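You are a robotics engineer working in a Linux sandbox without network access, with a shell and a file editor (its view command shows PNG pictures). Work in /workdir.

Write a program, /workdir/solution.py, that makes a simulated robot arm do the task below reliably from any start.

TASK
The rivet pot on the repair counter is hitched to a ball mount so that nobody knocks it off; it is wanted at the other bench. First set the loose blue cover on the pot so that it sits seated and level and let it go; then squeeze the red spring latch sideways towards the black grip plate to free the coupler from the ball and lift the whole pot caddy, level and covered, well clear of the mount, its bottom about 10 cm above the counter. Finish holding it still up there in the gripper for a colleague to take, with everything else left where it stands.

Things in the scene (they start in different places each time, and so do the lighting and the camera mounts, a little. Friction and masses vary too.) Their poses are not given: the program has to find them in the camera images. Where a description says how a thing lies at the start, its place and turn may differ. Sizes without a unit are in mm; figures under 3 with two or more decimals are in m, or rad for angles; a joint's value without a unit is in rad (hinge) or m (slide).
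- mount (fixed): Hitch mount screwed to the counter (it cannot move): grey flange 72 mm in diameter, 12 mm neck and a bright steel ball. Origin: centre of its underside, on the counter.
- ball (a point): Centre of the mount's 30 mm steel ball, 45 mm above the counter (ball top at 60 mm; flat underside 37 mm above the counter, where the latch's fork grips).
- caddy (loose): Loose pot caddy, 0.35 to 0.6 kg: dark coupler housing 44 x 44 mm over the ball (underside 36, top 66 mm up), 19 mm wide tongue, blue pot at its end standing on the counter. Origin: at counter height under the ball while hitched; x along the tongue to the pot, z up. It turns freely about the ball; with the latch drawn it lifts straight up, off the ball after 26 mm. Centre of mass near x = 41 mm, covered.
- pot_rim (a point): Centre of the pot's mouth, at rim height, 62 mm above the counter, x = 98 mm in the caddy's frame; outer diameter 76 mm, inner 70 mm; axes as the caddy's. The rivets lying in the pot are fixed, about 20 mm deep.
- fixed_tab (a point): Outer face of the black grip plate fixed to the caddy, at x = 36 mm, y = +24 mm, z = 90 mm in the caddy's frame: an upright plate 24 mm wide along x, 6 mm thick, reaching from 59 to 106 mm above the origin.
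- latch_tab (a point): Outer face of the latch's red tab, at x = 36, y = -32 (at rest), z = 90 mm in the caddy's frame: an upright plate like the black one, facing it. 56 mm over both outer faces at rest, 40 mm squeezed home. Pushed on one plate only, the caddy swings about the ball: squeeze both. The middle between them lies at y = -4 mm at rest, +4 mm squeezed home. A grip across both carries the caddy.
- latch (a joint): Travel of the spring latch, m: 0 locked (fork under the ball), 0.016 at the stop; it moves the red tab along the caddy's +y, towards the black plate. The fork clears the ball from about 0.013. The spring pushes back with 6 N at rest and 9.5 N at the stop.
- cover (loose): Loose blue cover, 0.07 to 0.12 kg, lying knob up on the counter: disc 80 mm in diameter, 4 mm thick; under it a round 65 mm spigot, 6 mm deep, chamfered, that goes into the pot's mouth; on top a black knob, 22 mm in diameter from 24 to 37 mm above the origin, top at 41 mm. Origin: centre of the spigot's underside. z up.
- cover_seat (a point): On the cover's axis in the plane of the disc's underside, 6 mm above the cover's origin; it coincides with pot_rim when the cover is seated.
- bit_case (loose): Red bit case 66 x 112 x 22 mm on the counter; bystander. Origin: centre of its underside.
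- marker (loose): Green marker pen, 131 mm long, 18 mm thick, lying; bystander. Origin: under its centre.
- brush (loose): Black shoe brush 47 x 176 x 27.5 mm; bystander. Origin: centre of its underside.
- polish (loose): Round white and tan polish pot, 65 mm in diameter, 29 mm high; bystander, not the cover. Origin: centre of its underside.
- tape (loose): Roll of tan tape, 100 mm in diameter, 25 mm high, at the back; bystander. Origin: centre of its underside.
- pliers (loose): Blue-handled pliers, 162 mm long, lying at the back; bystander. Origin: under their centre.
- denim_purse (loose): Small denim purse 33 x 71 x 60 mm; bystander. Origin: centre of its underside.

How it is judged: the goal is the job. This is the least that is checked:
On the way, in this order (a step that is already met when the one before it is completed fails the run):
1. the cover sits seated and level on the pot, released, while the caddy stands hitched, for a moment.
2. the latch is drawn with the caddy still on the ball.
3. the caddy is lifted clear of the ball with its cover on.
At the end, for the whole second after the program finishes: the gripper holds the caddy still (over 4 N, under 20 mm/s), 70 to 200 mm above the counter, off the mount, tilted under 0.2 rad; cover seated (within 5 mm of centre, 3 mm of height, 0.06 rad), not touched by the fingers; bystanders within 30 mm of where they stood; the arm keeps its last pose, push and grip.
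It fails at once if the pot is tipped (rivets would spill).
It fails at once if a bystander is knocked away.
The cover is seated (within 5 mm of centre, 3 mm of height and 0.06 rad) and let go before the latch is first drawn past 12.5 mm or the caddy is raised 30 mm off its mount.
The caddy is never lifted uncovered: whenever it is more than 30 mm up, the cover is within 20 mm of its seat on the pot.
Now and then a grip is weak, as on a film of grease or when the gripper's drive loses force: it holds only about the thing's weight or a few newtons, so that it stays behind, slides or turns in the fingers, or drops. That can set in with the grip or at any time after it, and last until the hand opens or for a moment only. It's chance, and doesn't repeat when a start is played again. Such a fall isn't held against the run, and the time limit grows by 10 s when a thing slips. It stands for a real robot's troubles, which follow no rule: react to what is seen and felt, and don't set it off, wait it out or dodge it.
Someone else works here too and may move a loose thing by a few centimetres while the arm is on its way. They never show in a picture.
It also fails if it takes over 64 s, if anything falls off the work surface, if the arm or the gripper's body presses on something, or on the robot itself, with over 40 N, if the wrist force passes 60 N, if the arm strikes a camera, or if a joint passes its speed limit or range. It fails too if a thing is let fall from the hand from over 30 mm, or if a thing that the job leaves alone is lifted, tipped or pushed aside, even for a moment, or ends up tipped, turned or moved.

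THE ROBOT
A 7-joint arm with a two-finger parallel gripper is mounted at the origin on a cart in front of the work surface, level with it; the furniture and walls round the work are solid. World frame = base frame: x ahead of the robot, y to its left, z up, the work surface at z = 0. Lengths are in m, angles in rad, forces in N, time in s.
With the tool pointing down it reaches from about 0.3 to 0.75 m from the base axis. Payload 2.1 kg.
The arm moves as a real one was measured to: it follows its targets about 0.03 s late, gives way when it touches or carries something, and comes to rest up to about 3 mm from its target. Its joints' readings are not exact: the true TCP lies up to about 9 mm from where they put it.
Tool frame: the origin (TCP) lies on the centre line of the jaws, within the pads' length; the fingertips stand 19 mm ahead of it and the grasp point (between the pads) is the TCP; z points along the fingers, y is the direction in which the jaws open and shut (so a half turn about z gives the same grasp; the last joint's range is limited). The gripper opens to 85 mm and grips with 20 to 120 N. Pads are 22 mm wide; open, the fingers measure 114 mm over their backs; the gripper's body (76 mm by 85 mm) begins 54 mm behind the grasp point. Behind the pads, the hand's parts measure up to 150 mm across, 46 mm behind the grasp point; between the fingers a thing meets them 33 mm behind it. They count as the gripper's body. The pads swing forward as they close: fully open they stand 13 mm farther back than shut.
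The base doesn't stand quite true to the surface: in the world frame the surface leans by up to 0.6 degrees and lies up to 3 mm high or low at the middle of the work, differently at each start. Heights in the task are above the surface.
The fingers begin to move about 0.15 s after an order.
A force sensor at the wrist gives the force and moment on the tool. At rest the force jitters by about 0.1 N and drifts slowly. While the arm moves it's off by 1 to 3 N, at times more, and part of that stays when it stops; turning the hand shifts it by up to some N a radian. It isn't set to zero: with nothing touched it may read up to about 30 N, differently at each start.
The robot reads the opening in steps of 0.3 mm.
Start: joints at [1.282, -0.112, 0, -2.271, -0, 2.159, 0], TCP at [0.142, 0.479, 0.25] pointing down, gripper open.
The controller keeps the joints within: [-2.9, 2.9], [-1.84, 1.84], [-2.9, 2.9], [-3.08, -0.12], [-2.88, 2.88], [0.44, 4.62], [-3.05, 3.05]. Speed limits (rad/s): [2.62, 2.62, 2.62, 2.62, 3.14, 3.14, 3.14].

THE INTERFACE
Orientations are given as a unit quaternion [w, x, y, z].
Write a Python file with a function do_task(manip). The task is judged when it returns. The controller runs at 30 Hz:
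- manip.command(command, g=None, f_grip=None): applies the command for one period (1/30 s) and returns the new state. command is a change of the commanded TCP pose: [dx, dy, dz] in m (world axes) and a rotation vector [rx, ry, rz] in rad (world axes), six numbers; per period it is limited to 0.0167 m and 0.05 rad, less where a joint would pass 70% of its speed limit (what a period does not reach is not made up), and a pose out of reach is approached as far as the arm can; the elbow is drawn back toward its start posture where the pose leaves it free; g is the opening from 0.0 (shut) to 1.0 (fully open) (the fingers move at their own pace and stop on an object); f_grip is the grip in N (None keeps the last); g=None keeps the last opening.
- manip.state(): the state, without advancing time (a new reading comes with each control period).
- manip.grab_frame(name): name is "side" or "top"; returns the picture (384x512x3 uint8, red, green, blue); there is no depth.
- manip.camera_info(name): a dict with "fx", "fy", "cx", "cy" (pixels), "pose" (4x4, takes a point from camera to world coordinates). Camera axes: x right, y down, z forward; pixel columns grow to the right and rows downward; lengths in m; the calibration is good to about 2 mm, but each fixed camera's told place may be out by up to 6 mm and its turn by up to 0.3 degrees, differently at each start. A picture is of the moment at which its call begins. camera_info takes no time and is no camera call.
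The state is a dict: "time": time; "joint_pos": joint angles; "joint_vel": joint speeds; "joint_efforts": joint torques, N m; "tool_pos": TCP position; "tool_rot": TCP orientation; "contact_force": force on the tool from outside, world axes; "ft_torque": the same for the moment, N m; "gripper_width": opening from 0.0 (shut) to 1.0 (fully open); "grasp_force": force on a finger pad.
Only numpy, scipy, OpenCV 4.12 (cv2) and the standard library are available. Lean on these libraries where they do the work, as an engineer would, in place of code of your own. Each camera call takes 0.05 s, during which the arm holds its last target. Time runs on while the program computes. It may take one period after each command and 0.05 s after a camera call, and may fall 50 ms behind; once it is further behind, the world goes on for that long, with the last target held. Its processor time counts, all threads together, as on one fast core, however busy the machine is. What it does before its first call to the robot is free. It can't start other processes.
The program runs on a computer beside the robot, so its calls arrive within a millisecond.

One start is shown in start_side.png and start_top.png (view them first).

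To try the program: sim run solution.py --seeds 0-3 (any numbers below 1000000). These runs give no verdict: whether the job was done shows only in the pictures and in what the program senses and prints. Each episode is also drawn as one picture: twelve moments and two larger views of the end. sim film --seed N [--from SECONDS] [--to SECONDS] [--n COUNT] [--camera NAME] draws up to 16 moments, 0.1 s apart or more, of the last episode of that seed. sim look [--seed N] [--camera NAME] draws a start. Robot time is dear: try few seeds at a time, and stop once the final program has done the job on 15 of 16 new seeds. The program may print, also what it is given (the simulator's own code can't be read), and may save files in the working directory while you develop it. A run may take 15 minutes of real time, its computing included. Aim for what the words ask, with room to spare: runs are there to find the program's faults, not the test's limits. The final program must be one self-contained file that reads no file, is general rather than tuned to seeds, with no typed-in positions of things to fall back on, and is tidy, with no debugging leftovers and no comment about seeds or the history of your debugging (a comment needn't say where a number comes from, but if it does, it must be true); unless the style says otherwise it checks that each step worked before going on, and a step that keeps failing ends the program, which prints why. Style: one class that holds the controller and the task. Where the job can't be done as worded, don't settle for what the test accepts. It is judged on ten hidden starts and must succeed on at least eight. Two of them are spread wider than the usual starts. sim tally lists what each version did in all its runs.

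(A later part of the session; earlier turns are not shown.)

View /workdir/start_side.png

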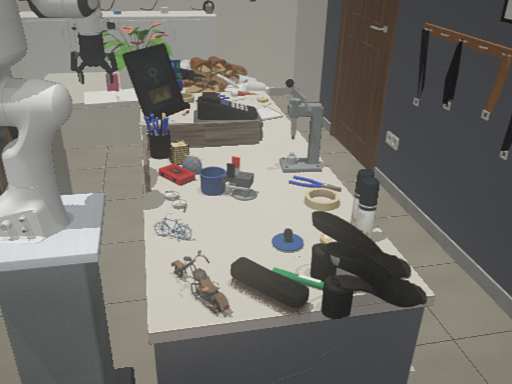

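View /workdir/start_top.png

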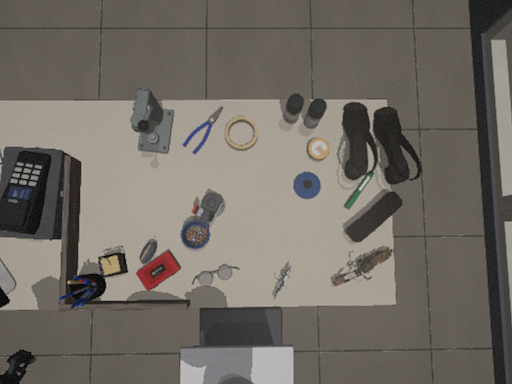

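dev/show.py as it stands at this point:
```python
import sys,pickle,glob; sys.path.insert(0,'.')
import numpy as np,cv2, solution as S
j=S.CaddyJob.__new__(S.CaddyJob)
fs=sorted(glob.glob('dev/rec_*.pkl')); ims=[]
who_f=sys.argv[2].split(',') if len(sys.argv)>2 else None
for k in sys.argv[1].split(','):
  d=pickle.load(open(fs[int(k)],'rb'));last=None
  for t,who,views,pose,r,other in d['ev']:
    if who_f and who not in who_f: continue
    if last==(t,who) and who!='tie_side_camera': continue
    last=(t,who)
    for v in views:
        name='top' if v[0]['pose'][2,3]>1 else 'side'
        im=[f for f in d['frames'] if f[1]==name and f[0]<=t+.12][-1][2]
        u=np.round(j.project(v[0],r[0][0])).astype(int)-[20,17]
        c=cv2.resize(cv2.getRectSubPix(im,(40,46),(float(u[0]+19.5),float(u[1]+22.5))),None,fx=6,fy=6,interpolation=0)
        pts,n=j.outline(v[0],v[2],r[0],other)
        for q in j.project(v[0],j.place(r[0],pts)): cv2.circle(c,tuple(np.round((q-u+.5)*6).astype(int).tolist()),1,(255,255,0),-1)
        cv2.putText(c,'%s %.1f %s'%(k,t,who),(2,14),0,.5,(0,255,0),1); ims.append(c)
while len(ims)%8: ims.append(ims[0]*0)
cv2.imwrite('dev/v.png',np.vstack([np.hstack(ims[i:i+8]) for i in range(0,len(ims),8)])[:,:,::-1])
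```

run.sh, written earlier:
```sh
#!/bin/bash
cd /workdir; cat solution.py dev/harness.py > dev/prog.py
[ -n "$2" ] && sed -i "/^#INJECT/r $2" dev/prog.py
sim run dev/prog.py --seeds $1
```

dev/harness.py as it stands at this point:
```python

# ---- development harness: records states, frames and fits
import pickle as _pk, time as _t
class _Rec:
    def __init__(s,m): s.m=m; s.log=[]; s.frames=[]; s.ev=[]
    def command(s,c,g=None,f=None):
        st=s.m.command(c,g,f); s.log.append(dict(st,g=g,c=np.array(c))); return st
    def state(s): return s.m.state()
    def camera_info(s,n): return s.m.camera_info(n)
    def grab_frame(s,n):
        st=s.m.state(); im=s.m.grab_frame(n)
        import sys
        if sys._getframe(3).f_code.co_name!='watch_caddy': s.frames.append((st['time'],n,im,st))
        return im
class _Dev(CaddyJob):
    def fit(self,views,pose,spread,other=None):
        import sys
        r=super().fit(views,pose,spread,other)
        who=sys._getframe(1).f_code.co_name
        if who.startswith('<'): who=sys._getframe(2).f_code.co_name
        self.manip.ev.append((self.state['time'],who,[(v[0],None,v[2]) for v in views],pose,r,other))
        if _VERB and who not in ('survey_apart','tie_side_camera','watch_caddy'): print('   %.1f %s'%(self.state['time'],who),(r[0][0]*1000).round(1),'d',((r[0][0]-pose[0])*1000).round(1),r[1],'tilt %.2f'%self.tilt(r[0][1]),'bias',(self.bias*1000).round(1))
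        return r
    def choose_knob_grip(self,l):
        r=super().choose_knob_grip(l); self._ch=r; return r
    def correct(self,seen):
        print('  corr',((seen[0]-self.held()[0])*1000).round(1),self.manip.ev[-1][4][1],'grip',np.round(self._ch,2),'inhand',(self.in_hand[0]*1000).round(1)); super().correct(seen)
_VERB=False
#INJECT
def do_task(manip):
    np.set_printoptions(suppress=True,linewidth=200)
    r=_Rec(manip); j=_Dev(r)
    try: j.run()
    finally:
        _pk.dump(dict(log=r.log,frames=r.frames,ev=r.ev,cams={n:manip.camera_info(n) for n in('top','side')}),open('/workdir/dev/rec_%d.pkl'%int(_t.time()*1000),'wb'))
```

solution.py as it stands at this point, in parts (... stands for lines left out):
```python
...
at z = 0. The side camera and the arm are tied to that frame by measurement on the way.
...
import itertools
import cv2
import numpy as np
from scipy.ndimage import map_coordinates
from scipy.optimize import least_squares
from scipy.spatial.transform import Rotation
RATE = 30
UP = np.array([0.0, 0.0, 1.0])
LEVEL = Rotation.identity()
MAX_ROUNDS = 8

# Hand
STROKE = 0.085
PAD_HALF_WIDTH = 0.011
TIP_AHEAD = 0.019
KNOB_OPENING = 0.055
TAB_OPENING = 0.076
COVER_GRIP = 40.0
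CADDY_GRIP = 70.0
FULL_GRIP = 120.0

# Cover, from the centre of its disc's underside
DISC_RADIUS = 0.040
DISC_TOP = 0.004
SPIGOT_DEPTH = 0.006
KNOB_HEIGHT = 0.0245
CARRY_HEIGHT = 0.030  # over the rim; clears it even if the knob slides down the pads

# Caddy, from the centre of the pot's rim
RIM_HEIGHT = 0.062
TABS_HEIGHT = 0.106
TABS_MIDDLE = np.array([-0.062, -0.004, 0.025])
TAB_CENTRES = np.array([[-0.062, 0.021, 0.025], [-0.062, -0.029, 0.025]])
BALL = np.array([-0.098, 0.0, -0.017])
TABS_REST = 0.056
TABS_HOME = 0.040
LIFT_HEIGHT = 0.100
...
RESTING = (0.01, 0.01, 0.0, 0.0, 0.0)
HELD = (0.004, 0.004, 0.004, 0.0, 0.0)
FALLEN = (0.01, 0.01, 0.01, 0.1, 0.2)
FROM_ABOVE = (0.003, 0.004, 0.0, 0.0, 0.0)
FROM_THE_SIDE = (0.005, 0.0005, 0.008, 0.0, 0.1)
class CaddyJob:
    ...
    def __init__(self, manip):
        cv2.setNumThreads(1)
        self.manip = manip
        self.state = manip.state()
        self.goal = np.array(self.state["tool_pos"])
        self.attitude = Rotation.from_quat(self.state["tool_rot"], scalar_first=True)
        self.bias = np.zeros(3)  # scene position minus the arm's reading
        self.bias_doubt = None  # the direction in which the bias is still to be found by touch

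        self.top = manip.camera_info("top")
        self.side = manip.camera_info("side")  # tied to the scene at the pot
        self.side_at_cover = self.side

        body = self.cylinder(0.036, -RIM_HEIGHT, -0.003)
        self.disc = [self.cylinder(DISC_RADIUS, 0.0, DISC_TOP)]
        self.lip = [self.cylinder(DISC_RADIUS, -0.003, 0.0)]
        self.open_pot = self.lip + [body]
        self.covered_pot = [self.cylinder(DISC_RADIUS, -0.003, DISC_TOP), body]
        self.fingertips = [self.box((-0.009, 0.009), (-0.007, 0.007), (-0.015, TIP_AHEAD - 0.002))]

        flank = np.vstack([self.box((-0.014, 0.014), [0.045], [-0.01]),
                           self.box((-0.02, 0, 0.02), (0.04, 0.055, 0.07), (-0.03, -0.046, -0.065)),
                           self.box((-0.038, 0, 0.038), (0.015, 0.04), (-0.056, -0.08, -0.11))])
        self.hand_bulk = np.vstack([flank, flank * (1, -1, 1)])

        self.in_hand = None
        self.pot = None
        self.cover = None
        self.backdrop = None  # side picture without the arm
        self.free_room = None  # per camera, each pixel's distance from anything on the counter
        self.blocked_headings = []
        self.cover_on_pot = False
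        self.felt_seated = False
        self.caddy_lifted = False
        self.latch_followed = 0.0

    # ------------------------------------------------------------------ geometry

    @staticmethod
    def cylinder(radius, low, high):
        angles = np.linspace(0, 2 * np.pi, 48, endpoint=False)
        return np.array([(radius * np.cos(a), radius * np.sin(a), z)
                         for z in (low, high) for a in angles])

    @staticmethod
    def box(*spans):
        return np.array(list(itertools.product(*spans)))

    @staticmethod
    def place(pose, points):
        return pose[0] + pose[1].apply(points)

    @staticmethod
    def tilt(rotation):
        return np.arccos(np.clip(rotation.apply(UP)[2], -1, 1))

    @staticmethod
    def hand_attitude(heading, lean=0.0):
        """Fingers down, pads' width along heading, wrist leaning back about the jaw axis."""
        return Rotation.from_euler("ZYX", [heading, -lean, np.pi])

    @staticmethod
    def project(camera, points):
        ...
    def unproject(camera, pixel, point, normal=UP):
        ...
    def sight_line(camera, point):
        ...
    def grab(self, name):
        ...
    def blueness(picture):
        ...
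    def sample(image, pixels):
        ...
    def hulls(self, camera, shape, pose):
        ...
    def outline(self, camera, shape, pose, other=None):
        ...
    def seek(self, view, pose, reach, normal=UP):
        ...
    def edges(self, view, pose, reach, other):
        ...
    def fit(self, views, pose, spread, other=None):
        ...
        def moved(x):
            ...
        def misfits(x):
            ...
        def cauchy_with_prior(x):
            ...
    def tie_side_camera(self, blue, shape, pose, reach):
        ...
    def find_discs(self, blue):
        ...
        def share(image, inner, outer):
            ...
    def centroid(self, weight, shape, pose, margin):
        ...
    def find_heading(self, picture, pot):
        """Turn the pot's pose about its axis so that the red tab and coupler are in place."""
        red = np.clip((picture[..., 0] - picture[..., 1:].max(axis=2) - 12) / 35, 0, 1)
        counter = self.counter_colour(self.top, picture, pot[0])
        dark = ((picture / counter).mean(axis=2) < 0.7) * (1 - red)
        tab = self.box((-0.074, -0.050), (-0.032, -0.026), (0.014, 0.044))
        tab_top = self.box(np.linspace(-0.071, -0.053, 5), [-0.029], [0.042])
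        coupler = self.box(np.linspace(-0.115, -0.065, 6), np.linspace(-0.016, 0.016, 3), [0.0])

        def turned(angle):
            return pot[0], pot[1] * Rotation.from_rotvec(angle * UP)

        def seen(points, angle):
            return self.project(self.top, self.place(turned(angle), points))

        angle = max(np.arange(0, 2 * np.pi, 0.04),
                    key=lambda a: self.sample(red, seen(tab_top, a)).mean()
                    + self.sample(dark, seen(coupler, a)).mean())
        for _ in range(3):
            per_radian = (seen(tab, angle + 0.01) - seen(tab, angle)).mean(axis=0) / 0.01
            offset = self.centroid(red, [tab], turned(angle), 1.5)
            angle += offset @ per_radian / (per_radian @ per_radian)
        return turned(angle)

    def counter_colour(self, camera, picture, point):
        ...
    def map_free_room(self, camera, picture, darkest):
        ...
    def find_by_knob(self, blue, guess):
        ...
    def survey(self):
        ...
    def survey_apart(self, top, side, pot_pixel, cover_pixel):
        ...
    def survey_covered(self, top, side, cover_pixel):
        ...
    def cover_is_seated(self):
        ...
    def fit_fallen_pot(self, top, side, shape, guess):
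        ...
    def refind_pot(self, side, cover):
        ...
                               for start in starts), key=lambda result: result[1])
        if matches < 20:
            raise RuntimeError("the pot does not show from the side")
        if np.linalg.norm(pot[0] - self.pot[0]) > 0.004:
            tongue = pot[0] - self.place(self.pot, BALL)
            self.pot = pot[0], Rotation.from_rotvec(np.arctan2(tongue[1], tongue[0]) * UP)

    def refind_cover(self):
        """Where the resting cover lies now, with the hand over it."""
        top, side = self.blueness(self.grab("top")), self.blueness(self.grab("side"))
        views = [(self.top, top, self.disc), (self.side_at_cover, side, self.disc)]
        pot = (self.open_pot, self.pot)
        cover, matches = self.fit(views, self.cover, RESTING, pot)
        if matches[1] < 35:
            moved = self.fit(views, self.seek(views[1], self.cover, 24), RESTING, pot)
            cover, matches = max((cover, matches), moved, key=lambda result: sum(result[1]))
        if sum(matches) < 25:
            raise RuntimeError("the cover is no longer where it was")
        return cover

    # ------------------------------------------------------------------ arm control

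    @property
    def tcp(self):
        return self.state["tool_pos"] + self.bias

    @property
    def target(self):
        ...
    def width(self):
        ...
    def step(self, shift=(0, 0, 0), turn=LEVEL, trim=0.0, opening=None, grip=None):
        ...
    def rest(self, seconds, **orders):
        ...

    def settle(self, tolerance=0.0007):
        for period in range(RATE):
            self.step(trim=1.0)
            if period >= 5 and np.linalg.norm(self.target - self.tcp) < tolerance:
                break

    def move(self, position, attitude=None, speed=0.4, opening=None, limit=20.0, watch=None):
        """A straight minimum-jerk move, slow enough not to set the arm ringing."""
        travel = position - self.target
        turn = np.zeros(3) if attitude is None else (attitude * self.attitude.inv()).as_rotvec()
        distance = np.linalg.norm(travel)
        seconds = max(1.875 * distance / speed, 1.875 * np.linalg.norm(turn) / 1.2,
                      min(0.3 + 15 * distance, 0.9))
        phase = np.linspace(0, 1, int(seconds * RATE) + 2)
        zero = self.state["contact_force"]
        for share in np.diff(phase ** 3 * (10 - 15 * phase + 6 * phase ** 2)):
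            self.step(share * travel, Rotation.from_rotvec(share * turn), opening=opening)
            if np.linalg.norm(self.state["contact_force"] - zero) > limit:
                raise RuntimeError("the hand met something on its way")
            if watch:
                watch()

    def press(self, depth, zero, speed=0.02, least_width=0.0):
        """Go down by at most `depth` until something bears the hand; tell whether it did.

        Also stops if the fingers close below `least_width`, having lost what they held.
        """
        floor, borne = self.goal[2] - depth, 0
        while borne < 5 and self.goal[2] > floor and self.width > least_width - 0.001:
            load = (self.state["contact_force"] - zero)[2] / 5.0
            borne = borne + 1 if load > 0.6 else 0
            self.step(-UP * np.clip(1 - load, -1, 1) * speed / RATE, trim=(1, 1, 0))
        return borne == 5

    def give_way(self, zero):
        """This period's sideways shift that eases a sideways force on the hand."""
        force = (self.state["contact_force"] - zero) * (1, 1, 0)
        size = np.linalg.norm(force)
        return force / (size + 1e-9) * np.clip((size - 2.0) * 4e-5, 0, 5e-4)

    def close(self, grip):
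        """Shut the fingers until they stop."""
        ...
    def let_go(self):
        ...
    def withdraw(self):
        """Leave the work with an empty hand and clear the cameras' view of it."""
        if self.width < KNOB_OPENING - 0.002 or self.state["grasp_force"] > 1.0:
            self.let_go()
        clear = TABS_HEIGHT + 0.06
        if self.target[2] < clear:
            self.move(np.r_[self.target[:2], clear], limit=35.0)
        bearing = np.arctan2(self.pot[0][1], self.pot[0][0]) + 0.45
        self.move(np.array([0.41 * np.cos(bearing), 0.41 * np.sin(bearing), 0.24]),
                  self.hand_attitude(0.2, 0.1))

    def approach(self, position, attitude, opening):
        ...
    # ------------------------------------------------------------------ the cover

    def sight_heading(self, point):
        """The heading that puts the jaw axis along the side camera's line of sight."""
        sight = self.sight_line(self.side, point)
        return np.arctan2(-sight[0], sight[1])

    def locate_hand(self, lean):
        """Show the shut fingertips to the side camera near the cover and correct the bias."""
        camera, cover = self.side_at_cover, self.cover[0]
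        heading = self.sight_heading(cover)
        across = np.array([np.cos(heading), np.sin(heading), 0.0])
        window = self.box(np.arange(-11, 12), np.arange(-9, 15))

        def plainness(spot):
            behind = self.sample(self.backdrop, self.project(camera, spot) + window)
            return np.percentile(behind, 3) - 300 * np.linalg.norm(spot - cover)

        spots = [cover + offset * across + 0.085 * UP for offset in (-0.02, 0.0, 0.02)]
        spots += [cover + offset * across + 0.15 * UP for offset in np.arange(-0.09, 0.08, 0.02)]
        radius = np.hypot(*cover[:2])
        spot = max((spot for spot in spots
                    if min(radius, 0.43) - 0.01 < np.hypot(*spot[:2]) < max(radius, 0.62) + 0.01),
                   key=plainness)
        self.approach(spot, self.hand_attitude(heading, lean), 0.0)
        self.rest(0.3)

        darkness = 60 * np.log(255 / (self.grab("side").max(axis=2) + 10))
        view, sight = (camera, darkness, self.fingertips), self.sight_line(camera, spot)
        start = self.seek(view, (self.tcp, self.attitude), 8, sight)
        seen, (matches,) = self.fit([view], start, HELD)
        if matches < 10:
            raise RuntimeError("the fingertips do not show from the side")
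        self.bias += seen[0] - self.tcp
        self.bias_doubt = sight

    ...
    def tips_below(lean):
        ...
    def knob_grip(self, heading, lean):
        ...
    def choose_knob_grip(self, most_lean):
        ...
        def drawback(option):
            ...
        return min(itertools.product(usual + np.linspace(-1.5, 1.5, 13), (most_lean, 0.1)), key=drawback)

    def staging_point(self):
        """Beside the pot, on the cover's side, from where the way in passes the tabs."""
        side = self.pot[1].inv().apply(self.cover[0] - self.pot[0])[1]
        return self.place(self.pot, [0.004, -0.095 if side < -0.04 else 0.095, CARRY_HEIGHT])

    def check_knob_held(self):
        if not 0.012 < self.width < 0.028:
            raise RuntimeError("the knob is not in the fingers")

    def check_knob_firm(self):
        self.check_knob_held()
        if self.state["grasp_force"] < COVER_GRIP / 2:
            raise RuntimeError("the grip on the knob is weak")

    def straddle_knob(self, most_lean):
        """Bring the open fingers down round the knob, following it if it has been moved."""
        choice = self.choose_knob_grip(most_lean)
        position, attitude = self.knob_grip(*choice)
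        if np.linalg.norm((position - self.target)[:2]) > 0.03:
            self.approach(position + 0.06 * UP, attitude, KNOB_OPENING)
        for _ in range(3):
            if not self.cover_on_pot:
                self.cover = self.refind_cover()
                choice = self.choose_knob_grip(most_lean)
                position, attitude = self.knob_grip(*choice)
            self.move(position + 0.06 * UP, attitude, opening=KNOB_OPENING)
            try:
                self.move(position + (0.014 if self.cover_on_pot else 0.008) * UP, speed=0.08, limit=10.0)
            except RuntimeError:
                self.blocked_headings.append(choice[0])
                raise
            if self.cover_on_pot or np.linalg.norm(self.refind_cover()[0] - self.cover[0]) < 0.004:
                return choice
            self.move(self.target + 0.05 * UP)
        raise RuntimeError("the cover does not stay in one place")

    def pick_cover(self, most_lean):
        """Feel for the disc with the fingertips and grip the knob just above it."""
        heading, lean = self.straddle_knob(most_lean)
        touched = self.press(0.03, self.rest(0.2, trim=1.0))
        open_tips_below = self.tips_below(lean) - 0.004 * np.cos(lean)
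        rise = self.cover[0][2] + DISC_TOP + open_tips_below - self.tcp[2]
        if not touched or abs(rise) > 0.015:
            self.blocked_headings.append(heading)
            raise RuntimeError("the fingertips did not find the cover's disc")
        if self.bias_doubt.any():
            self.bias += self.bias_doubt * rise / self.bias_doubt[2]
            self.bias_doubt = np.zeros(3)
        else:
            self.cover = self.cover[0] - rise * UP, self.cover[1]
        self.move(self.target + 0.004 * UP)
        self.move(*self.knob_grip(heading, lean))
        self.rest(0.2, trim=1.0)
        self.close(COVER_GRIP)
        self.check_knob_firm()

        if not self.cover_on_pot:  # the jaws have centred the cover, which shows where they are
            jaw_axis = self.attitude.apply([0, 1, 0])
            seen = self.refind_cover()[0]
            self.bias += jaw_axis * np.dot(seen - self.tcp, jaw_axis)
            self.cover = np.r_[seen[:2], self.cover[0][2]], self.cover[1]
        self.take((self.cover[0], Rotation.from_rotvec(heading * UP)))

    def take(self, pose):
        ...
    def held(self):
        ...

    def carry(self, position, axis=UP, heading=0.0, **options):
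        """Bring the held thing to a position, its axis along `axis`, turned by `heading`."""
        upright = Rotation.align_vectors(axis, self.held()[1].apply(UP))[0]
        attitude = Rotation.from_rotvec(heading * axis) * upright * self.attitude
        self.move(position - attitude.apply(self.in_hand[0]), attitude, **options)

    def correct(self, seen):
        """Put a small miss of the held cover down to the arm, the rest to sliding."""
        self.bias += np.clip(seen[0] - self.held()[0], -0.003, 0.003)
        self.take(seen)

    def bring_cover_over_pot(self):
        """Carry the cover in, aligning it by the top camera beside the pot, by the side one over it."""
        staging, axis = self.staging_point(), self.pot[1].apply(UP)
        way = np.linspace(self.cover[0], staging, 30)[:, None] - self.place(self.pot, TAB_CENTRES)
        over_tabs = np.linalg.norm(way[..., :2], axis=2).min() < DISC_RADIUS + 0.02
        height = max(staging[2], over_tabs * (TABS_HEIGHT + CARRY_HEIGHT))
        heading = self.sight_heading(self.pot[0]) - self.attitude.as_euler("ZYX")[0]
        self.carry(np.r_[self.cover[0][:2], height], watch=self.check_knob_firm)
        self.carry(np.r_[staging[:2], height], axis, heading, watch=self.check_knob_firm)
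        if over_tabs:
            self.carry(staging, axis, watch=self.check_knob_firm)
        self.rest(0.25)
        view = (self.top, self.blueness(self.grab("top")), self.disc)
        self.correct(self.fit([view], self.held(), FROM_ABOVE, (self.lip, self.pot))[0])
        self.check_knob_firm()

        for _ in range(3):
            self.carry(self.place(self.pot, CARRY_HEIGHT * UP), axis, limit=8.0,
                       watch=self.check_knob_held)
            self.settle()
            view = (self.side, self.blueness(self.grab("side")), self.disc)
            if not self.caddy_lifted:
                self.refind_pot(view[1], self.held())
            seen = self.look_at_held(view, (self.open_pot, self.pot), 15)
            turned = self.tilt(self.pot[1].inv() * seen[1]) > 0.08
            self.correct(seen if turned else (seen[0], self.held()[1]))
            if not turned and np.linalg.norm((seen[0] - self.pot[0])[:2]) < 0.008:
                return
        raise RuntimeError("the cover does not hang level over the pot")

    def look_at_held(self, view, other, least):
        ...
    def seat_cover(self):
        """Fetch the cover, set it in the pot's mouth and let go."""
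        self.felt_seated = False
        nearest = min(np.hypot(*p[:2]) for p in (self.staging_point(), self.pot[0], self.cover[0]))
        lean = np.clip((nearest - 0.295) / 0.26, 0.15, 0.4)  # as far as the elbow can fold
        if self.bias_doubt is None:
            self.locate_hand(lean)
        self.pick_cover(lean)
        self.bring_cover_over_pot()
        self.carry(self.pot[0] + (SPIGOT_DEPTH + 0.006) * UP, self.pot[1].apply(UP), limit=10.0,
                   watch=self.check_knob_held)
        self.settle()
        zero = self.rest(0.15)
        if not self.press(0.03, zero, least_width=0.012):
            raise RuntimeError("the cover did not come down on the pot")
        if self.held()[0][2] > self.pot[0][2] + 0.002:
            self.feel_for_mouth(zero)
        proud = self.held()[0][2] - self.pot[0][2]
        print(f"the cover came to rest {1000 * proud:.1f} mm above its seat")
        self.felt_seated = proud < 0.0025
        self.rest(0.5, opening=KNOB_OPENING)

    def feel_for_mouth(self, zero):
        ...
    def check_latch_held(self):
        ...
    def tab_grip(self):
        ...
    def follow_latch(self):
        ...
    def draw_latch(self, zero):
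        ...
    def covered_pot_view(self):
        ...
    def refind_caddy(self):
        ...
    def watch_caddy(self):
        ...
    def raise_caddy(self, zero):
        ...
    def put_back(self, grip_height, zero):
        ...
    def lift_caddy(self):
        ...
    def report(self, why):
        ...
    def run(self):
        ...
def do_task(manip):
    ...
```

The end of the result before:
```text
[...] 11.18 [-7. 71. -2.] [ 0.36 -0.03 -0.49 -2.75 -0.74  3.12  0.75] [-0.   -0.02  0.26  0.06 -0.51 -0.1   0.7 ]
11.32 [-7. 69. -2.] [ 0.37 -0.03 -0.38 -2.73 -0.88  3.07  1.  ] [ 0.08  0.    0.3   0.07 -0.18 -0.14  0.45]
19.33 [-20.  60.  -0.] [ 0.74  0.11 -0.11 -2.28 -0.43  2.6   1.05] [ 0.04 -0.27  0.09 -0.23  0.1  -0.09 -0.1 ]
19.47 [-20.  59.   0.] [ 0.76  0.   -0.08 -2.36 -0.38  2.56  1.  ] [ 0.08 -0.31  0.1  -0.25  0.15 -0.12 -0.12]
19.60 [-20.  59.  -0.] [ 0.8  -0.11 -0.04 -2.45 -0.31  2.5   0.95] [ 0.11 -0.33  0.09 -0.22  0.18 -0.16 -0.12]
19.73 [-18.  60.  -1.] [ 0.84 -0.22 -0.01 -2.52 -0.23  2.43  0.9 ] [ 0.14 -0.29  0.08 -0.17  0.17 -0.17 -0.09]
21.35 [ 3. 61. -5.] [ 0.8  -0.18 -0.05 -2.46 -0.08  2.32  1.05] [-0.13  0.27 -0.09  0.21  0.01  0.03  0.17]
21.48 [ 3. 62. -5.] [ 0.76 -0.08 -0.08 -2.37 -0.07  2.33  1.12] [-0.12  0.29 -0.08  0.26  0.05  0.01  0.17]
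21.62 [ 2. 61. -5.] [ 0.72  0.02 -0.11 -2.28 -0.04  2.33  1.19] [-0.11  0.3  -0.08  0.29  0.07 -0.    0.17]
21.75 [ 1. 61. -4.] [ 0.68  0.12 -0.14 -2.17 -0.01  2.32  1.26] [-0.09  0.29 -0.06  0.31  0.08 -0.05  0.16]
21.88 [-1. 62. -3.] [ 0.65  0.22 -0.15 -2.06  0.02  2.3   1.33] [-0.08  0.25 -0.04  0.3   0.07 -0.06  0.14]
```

```bash
cd /workdir; cp solution.py dev/lean_version.py; python3 - <<'E'
s=open('solution.py').read()
def rep(a,b):
    global s
    assert s.count(a)==1,(a,s.count(a)); s=s.replace(a,b)
def between(a,b,new):
    global s
    i=s.index(a); k=s.index(b,i); s=s[:i]+new+s[k:]
rep("# Hand\n","# Arm and hand\nJOINT_SPEED_LIMITS = np.array([2.62] * 4 + [3.14] * 3)\n")
rep("PAD_HALF_WIDTH = 0.011\n","")
rep("TIP_AHEAD = 0.019\nKNOB_OPENING = 0.055\n","TIP_AHEAD = 0.019\nKNOB_OPENING = 0.055\nOPEN_TIP_AHEAD = 0.015  # at the knob opening\n")
rep("KNOB_HEIGHT = 0.0245\n","")
between("    def hand_attitude","    @staticmethod\n    def project",'''    def hand_attitude(heading):
        """Fingers straight down, the pads' width along the heading."""
        return Rotation.from_euler("ZX", [heading, np.pi])

''')
rep("""        self.bias = np.zeros(3)""","""        self.last_shift, self.last_turn = np.zeros(3), LEVEL
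        self.bias = np.zeros(3)""")
between("    def refind_cover","    # ------------------------------------------------------------------ arm control",'''    def refind_cover(self):
        """Follow the cover on the counter in the side picture, as far as it shows there."""
        view = (self.side_at_cover, self.blueness(self.grab("side")), self.disc)
        starts = (self.cover, self.seek(view, self.cover, 24))
        cover, (matches,) = max((self.fit([view], start, RESTING, (self.open_pot, self.pot))
                                 for start in starts), key=lambda result: result[1])
        return cover if matches >= 24 else self.cover

''')
between("    def step(","    def rest(",'''    @property
    def actual_attitude(self):
        return Rotation.from_quat(self.state["tool_rot"], scalar_first=True)

    def miss(self):
        """How far the hand is off its path, allowing for the arm being one period late."""
        twist = self.last_turn.inv() * self.attitude * self.actual_attitude.inv()
        return max(np.linalg.norm(self.target - self.last_shift - self.tcp), 0.15 * twist.magnitude())

    def step(self, shift=(0, 0, 0), turn=LEVEL, trim=0.0, opening=None, grip=None):
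        """One control period. `trim`, per axis, works off the arm's standing error."""
        lag = 0.1 * np.asarray(trim) * (self.target - self.tcp)
        twist = 0.1 * np.min(trim) * (self.attitude * self.actual_attitude.inv()).as_rotvec()
        self.state = self.manip.command(np.r_[shift + lag, turn.as_rotvec() + twist],
                                        None if opening is None else opening / STROKE, grip)
        self.goal, self.attitude = self.goal + shift, turn * self.attitude
        self.last_shift, self.last_turn = shift, turn

''')
between("    def move(","    def press(",'''    def move(self, position, attitude=None, speed=0.4, opening=None, limit=20.0, watch=None):
        """A straight minimum-jerk move, slow enough not to set the arm ringing.

        The controller drops what the joints are too slow for, so the move eases off
        when they near their limits and makes up what was lost.
        """
        travel = position - self.target
        turn = np.zeros(3) if attitude is None else (attitude * self.attitude.inv()).as_rotvec()
        distance = np.linalg.norm(travel)
        periods = RATE * max(1.875 * distance / speed, 1.875 * np.linalg.norm(turn) / 1.2,
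                             min(0.3 + 15 * distance, 0.9))
        zero = self.state["contact_force"]
        phase, done, pace = 0.0, 0.0, 1.0
        for _ in range(int(2 * periods) + 2 * RATE):
            miss = self.miss()
            if phase == 1 and miss < 0.005:
                return
            strain = np.max(np.abs(self.state["joint_vel"]) / JOINT_SPEED_LIMITS)
            pace += 0.4 * (np.clip(min((0.7 - strain) / 0.15, 2 - miss / 0.012), 0.1, 1) - pace)
            phase = min(phase + pace / periods, 1.0)
            share = phase ** 3 * (10 - 15 * phase + 6 * phase ** 2) - done
            done += share
            trim = 1.0 if phase == 1 else np.clip(miss / 0.01 - 1, 0, 1.5)
            self.step(share * travel, Rotation.from_rotvec(share * turn), trim, opening)
            if np.linalg.norm(self.state["contact_force"] - zero) > limit:
                raise RuntimeError("the hand met something on its way")
            if watch:
                watch()
        raise RuntimeError("the arm does not reach its target")

''')
rep("self.hand_attitude(0.2, 0.1))","self.hand_attitude(bearing / 2))")
rep("def locate_hand(self, lean):","def locate_hand(self):")
rep("self.hand_attitude(heading, lean), 0.0)","self.hand_attitude(heading), 0.0)")
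between("    @staticmethod\n    def tips_below","    def check_knob_held",'''    def knob_grip(self, heading):
        """The hand's pose on the knob, fingertips just clear of the disc."""
        return self.cover[0] + (DISC_TOP + 0.0025 + TIP_AHEAD) * UP, self.hand_attitude(heading)

    def lid_heading(self):
        """The hand's heading over the pot: edge-on to the side camera as far as the tabs allow."""
        along_tongue = self.tab_grip()[1].as_euler("ZYX")[0]
        return along_tongue + np.clip(self.sight_heading(self.pot[0]) - along_tongue, -0.45, 0.45)

    def choose_heading(self):
        """A heading for the knob that keeps the hand off the cover's neighbours.

        A place is free if either camera sees bare counter past it.
        """
        if self.cover_on_pot:
            return self.lid_heading()
        usual = self.sight_heading(self.cover[0])

        def drawback(heading):
            points = self.place(self.knob_grip(heading), self.hand_bulk)
            points = np.vstack([points, points + 0.02 * UP])
            rooms = [self.sample(room, self.project(camera, points))
                     for camera, room in zip((self.top, self.side_at_cover), self.free_room)]
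            above, beside = np.clip(1 - np.array(rooms) / 5, 0, 1) ** 2
            crowding = np.minimum(above, beside).sum() + 0.03 * above.sum()
            blocked = sum(max(0, 1 - abs(np.sin(heading - tried))) for tried in self.blocked_headings)
            return crowding + 20 * blocked + 0.6 * abs(heading - usual)

        return min(usual + np.linspace(-1.5, 1.5, 13), key=drawback)

''')
between("    def straddle_knob","        if self.bias_doubt.any():",'''    def straddle_knob(self):
        """Bring the open fingers down round the knob, following it if it has been moved."""
        heading = self.choose_heading()
        position, attitude = self.knob_grip(heading)
        if np.linalg.norm((position - self.target)[:2]) > 0.03:
            self.approach(position + 0.065 * UP, attitude, KNOB_OPENING)
        for _ in range(3):
            if not self.cover_on_pot:
                self.cover = self.refind_cover()
                heading = self.choose_heading()
                position, attitude = self.knob_grip(heading)
            self.move(position + 0.065 * UP, attitude, opening=KNOB_OPENING)
            self.blocked_headings.append(heading)  # until the fingertips have found the disc
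            self.move(position + (0.014 if self.cover_on_pot else 0.008) * UP, speed=0.08, limit=10.0)
            if self.cover_on_pot or np.linalg.norm(self.refind_cover()[0] - self.cover[0]) < 0.006:
                return heading
            self.blocked_headings.pop()
            self.move(self.target + 0.05 * UP)
        raise RuntimeError("the cover does not stay in one place")

    def pick_cover(self):
        """Feel for the disc with the fingertips and grip the knob just above it."""
        heading = self.straddle_knob()
        touched = self.press(0.03, self.rest(0.2, trim=1.0))
        rise = self.cover[0][2] + DISC_TOP + OPEN_TIP_AHEAD - self.tcp[2]
        if not touched or abs(rise) > 0.015:
            raise RuntimeError("the fingertips did not find the cover's disc")
        self.blocked_headings.pop()
''')
rep("self.move(*self.knob_grip(heading, lean))","self.move(*self.knob_grip(heading))")
between("    def bring_cover_over_pot","        for _ in range(3):\n            self.carry(self.place(self.pot, CARRY",'''    def bring_cover_beside_pot(self):
        """Carry the cover to where the way in passes the tabs, and show it to the top camera."""
        side = self.pot[1].inv().apply(self.cover[0] - self.pot[0])[1]
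        beside = self.place(self.pot, [0.01, -0.095 if side < -0.04 else 0.095, CARRY_HEIGHT])
        way = np.linspace(self.cover[0], beside, 30)[:, None] - self.place(self.pot, TAB_CENTRES)
        over_tabs = np.linalg.norm(way[..., :2], axis=2).min() < DISC_RADIUS + 0.022
        height = max(beside[2], over_tabs * (TABS_HEIGHT + CARRY_HEIGHT))
        self.carry(np.r_[self.cover[0][:2], height], watch=self.check_knob_firm)
        heading = self.lid_heading()
        self.carry(np.r_[beside[:2], height], UP, heading - self.attitude.as_euler("ZYX")[0],
                   watch=self.check_knob_firm)

        # Leaning the wrist back, as far as the elbow can fold, uncovers the disc's far edge.
        forward = np.array([np.cos(heading), np.sin(heading), 0.0])
        lean = min(0.3 + self.sight_line(self.top, beside) @ forward,
                   max(np.hypot(*beside[:2]) - 0.3, 0) / 0.26)
        self.carry(beside, np.cos(lean) * UP - np.sin(lean) * forward, watch=self.check_knob_firm)
        self.rest(0.2)
        view = (self.top, self.blueness(self.grab("top")), self.disc)
        seen, (matches,) = self.fit([view], self.held(), FROM_ABOVE, (self.lip, self.pot))
        if matches >= 12:
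            self.correct(seen)
        self.carry(beside, self.pot[1].apply(UP), watch=self.check_knob_firm)

    def bring_cover_over_pot(self):
        """Centre the cover over the mouth by the side camera."""
        axis = self.pot[1].apply(UP)
''')
between("        nearest = min(","        self.bring_cover_over_pot()",'''        if self.bias_doubt is None:
            self.locate_hand()
        self.pick_cover()
        self.bring_cover_beside_pot()
''')
open('solution.py','w').write(s)
s=open('dev/harness.py').read()
s=s.replace("choose_knob_grip(self,l)","choose_heading(self)").replace("choose_knob_grip(l)","choose_heading()")
s=s.replace("    def correct(","""    def miss(self):
        m=super().miss(); self._mm=max(getattr(self,'_mm',0),m); return m
    def draw_latch(self,z):
        super().draw_latch(z)
        print('  max miss %.1f'%(self._mm*1000),'pot moved',((self.pot[0]-self.manip.ev[0][4][0][0])*1000).round(1),'bias',(self.bias*1000).round(1))
    def correct(""")
open('dev/harness.py','w').write(s)
E
dev/run.sh 15,23,52,3; python3 dev/show.py -4,-3,-2,-1 look_at_held,bring_cover_beside_pot,locate_hand,refind_cover
```

View /workdir/dev/v.png

```text
seed 15: stopped at 64.00 s: out of time (64.0 s, 0.52 s of it while the program computed)
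  peaks (forces smoothed over 0.04 s; joint_speed as a share of its limit): {'wrist_N': 11.03, 'joint_speed': 0.56}
  printed:
    6.4 s: the hand met something on its way
    16.4 s: the hand met something on its way
    25.9 s: the hand met something on its way
    34.7 s: the hand met something on its way
    43.6 s: the hand met something on its way
    52.3 s: the hand met something on its way
    61.4 s: the hand met something on its way
seed 23: ran (30.12 s, 0.2 s of it while the program computed)
  peaks (forces smoothed over 0.04 s; joint_speed as a share of its limit): {'wrist_N': 5.87, 'joint_speed': 0.73}; upsets: ['cover was moved 27 mm at 2.4 s']
  printed:
      corr [-0.5 -0.7  0. ] [39] grip -1.36 inhand [ 0.4  0.  25.5]
      corr [-0.9  0.   3.9] [32] grip -1.36 inhand [ 0.4  0.  25.5]
    the cover came to rest -0.3 mm above its seat
    the cover lies 0.2 mm from the pot's centre
      max miss 7.7 pot moved [0. 0. 0.] bias [-0.3  2.1 -6.4]
    holding the caddy 100 mm up, tilted 0.01 rad, with 70 N
seed 52: ran (28.33 s, 0.18 s of it while the program computed)
  peaks (forces smoothed over 0.04 s; joint_speed as a share of its limit): {'wrist_N': 6.6, 'joint_speed': 0.72}
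  printed:
      corr [-2.3 -1.3  0. ] [43] grip -0.16 inhand [ 0.5 -0.  25.3]
      corr [-0.8  0.  -1.8] [28] grip -0.16 inhand [ 0.5 -0.  25.3]
    the cover came to rest -0.4 mm above its seat
    the cover lies 0.7 mm from the pot's centre
      max miss 8.3 pot moved [0. 0. 0.] bias [-2.2 -2.1 -4.6]
    holding the caddy 100 mm up, tilted 0.01 rad, with 71 N
seed 3: ran (29.04 s, 0.33 s of it while the program computed)
  peaks (forces smoothed over 0.04 s; joint_speed as a share of its limit): {'wrist_N': 6.56, 'joint_speed': 0.63}; upsets: ['cover was moved 25 mm at 1.8 s']
  printed:
      corr [ 3.2 -4.2  0. ] [38] grip 1.09 inhand [ 0.6 -0.  25.4]
      corr [-1.  0. -3.] [26] grip 1.09 inhand [ 0.7  1.2 25.5]
    the cover came to rest -2.5 mm above its seat
    the cover lies 1.2 mm from the pot's centre
      max miss 7.5 pot moved [0. 0. 0.] bias [ 4.   0.4 -2.7]
    holding the caddy 100 mm up, tilted 0.03 rad, with 70 N
seed 3 drawn, picture: /workdir/pics/film_36_3.png
seed 15 drawn, picture: /workdir/pics/film_36_15.png
seed 23 drawn, picture: /workdir/pics/film_36_23.png
seed 52 drawn, picture: /workdir/pics/film_36_52.png
4 run
```

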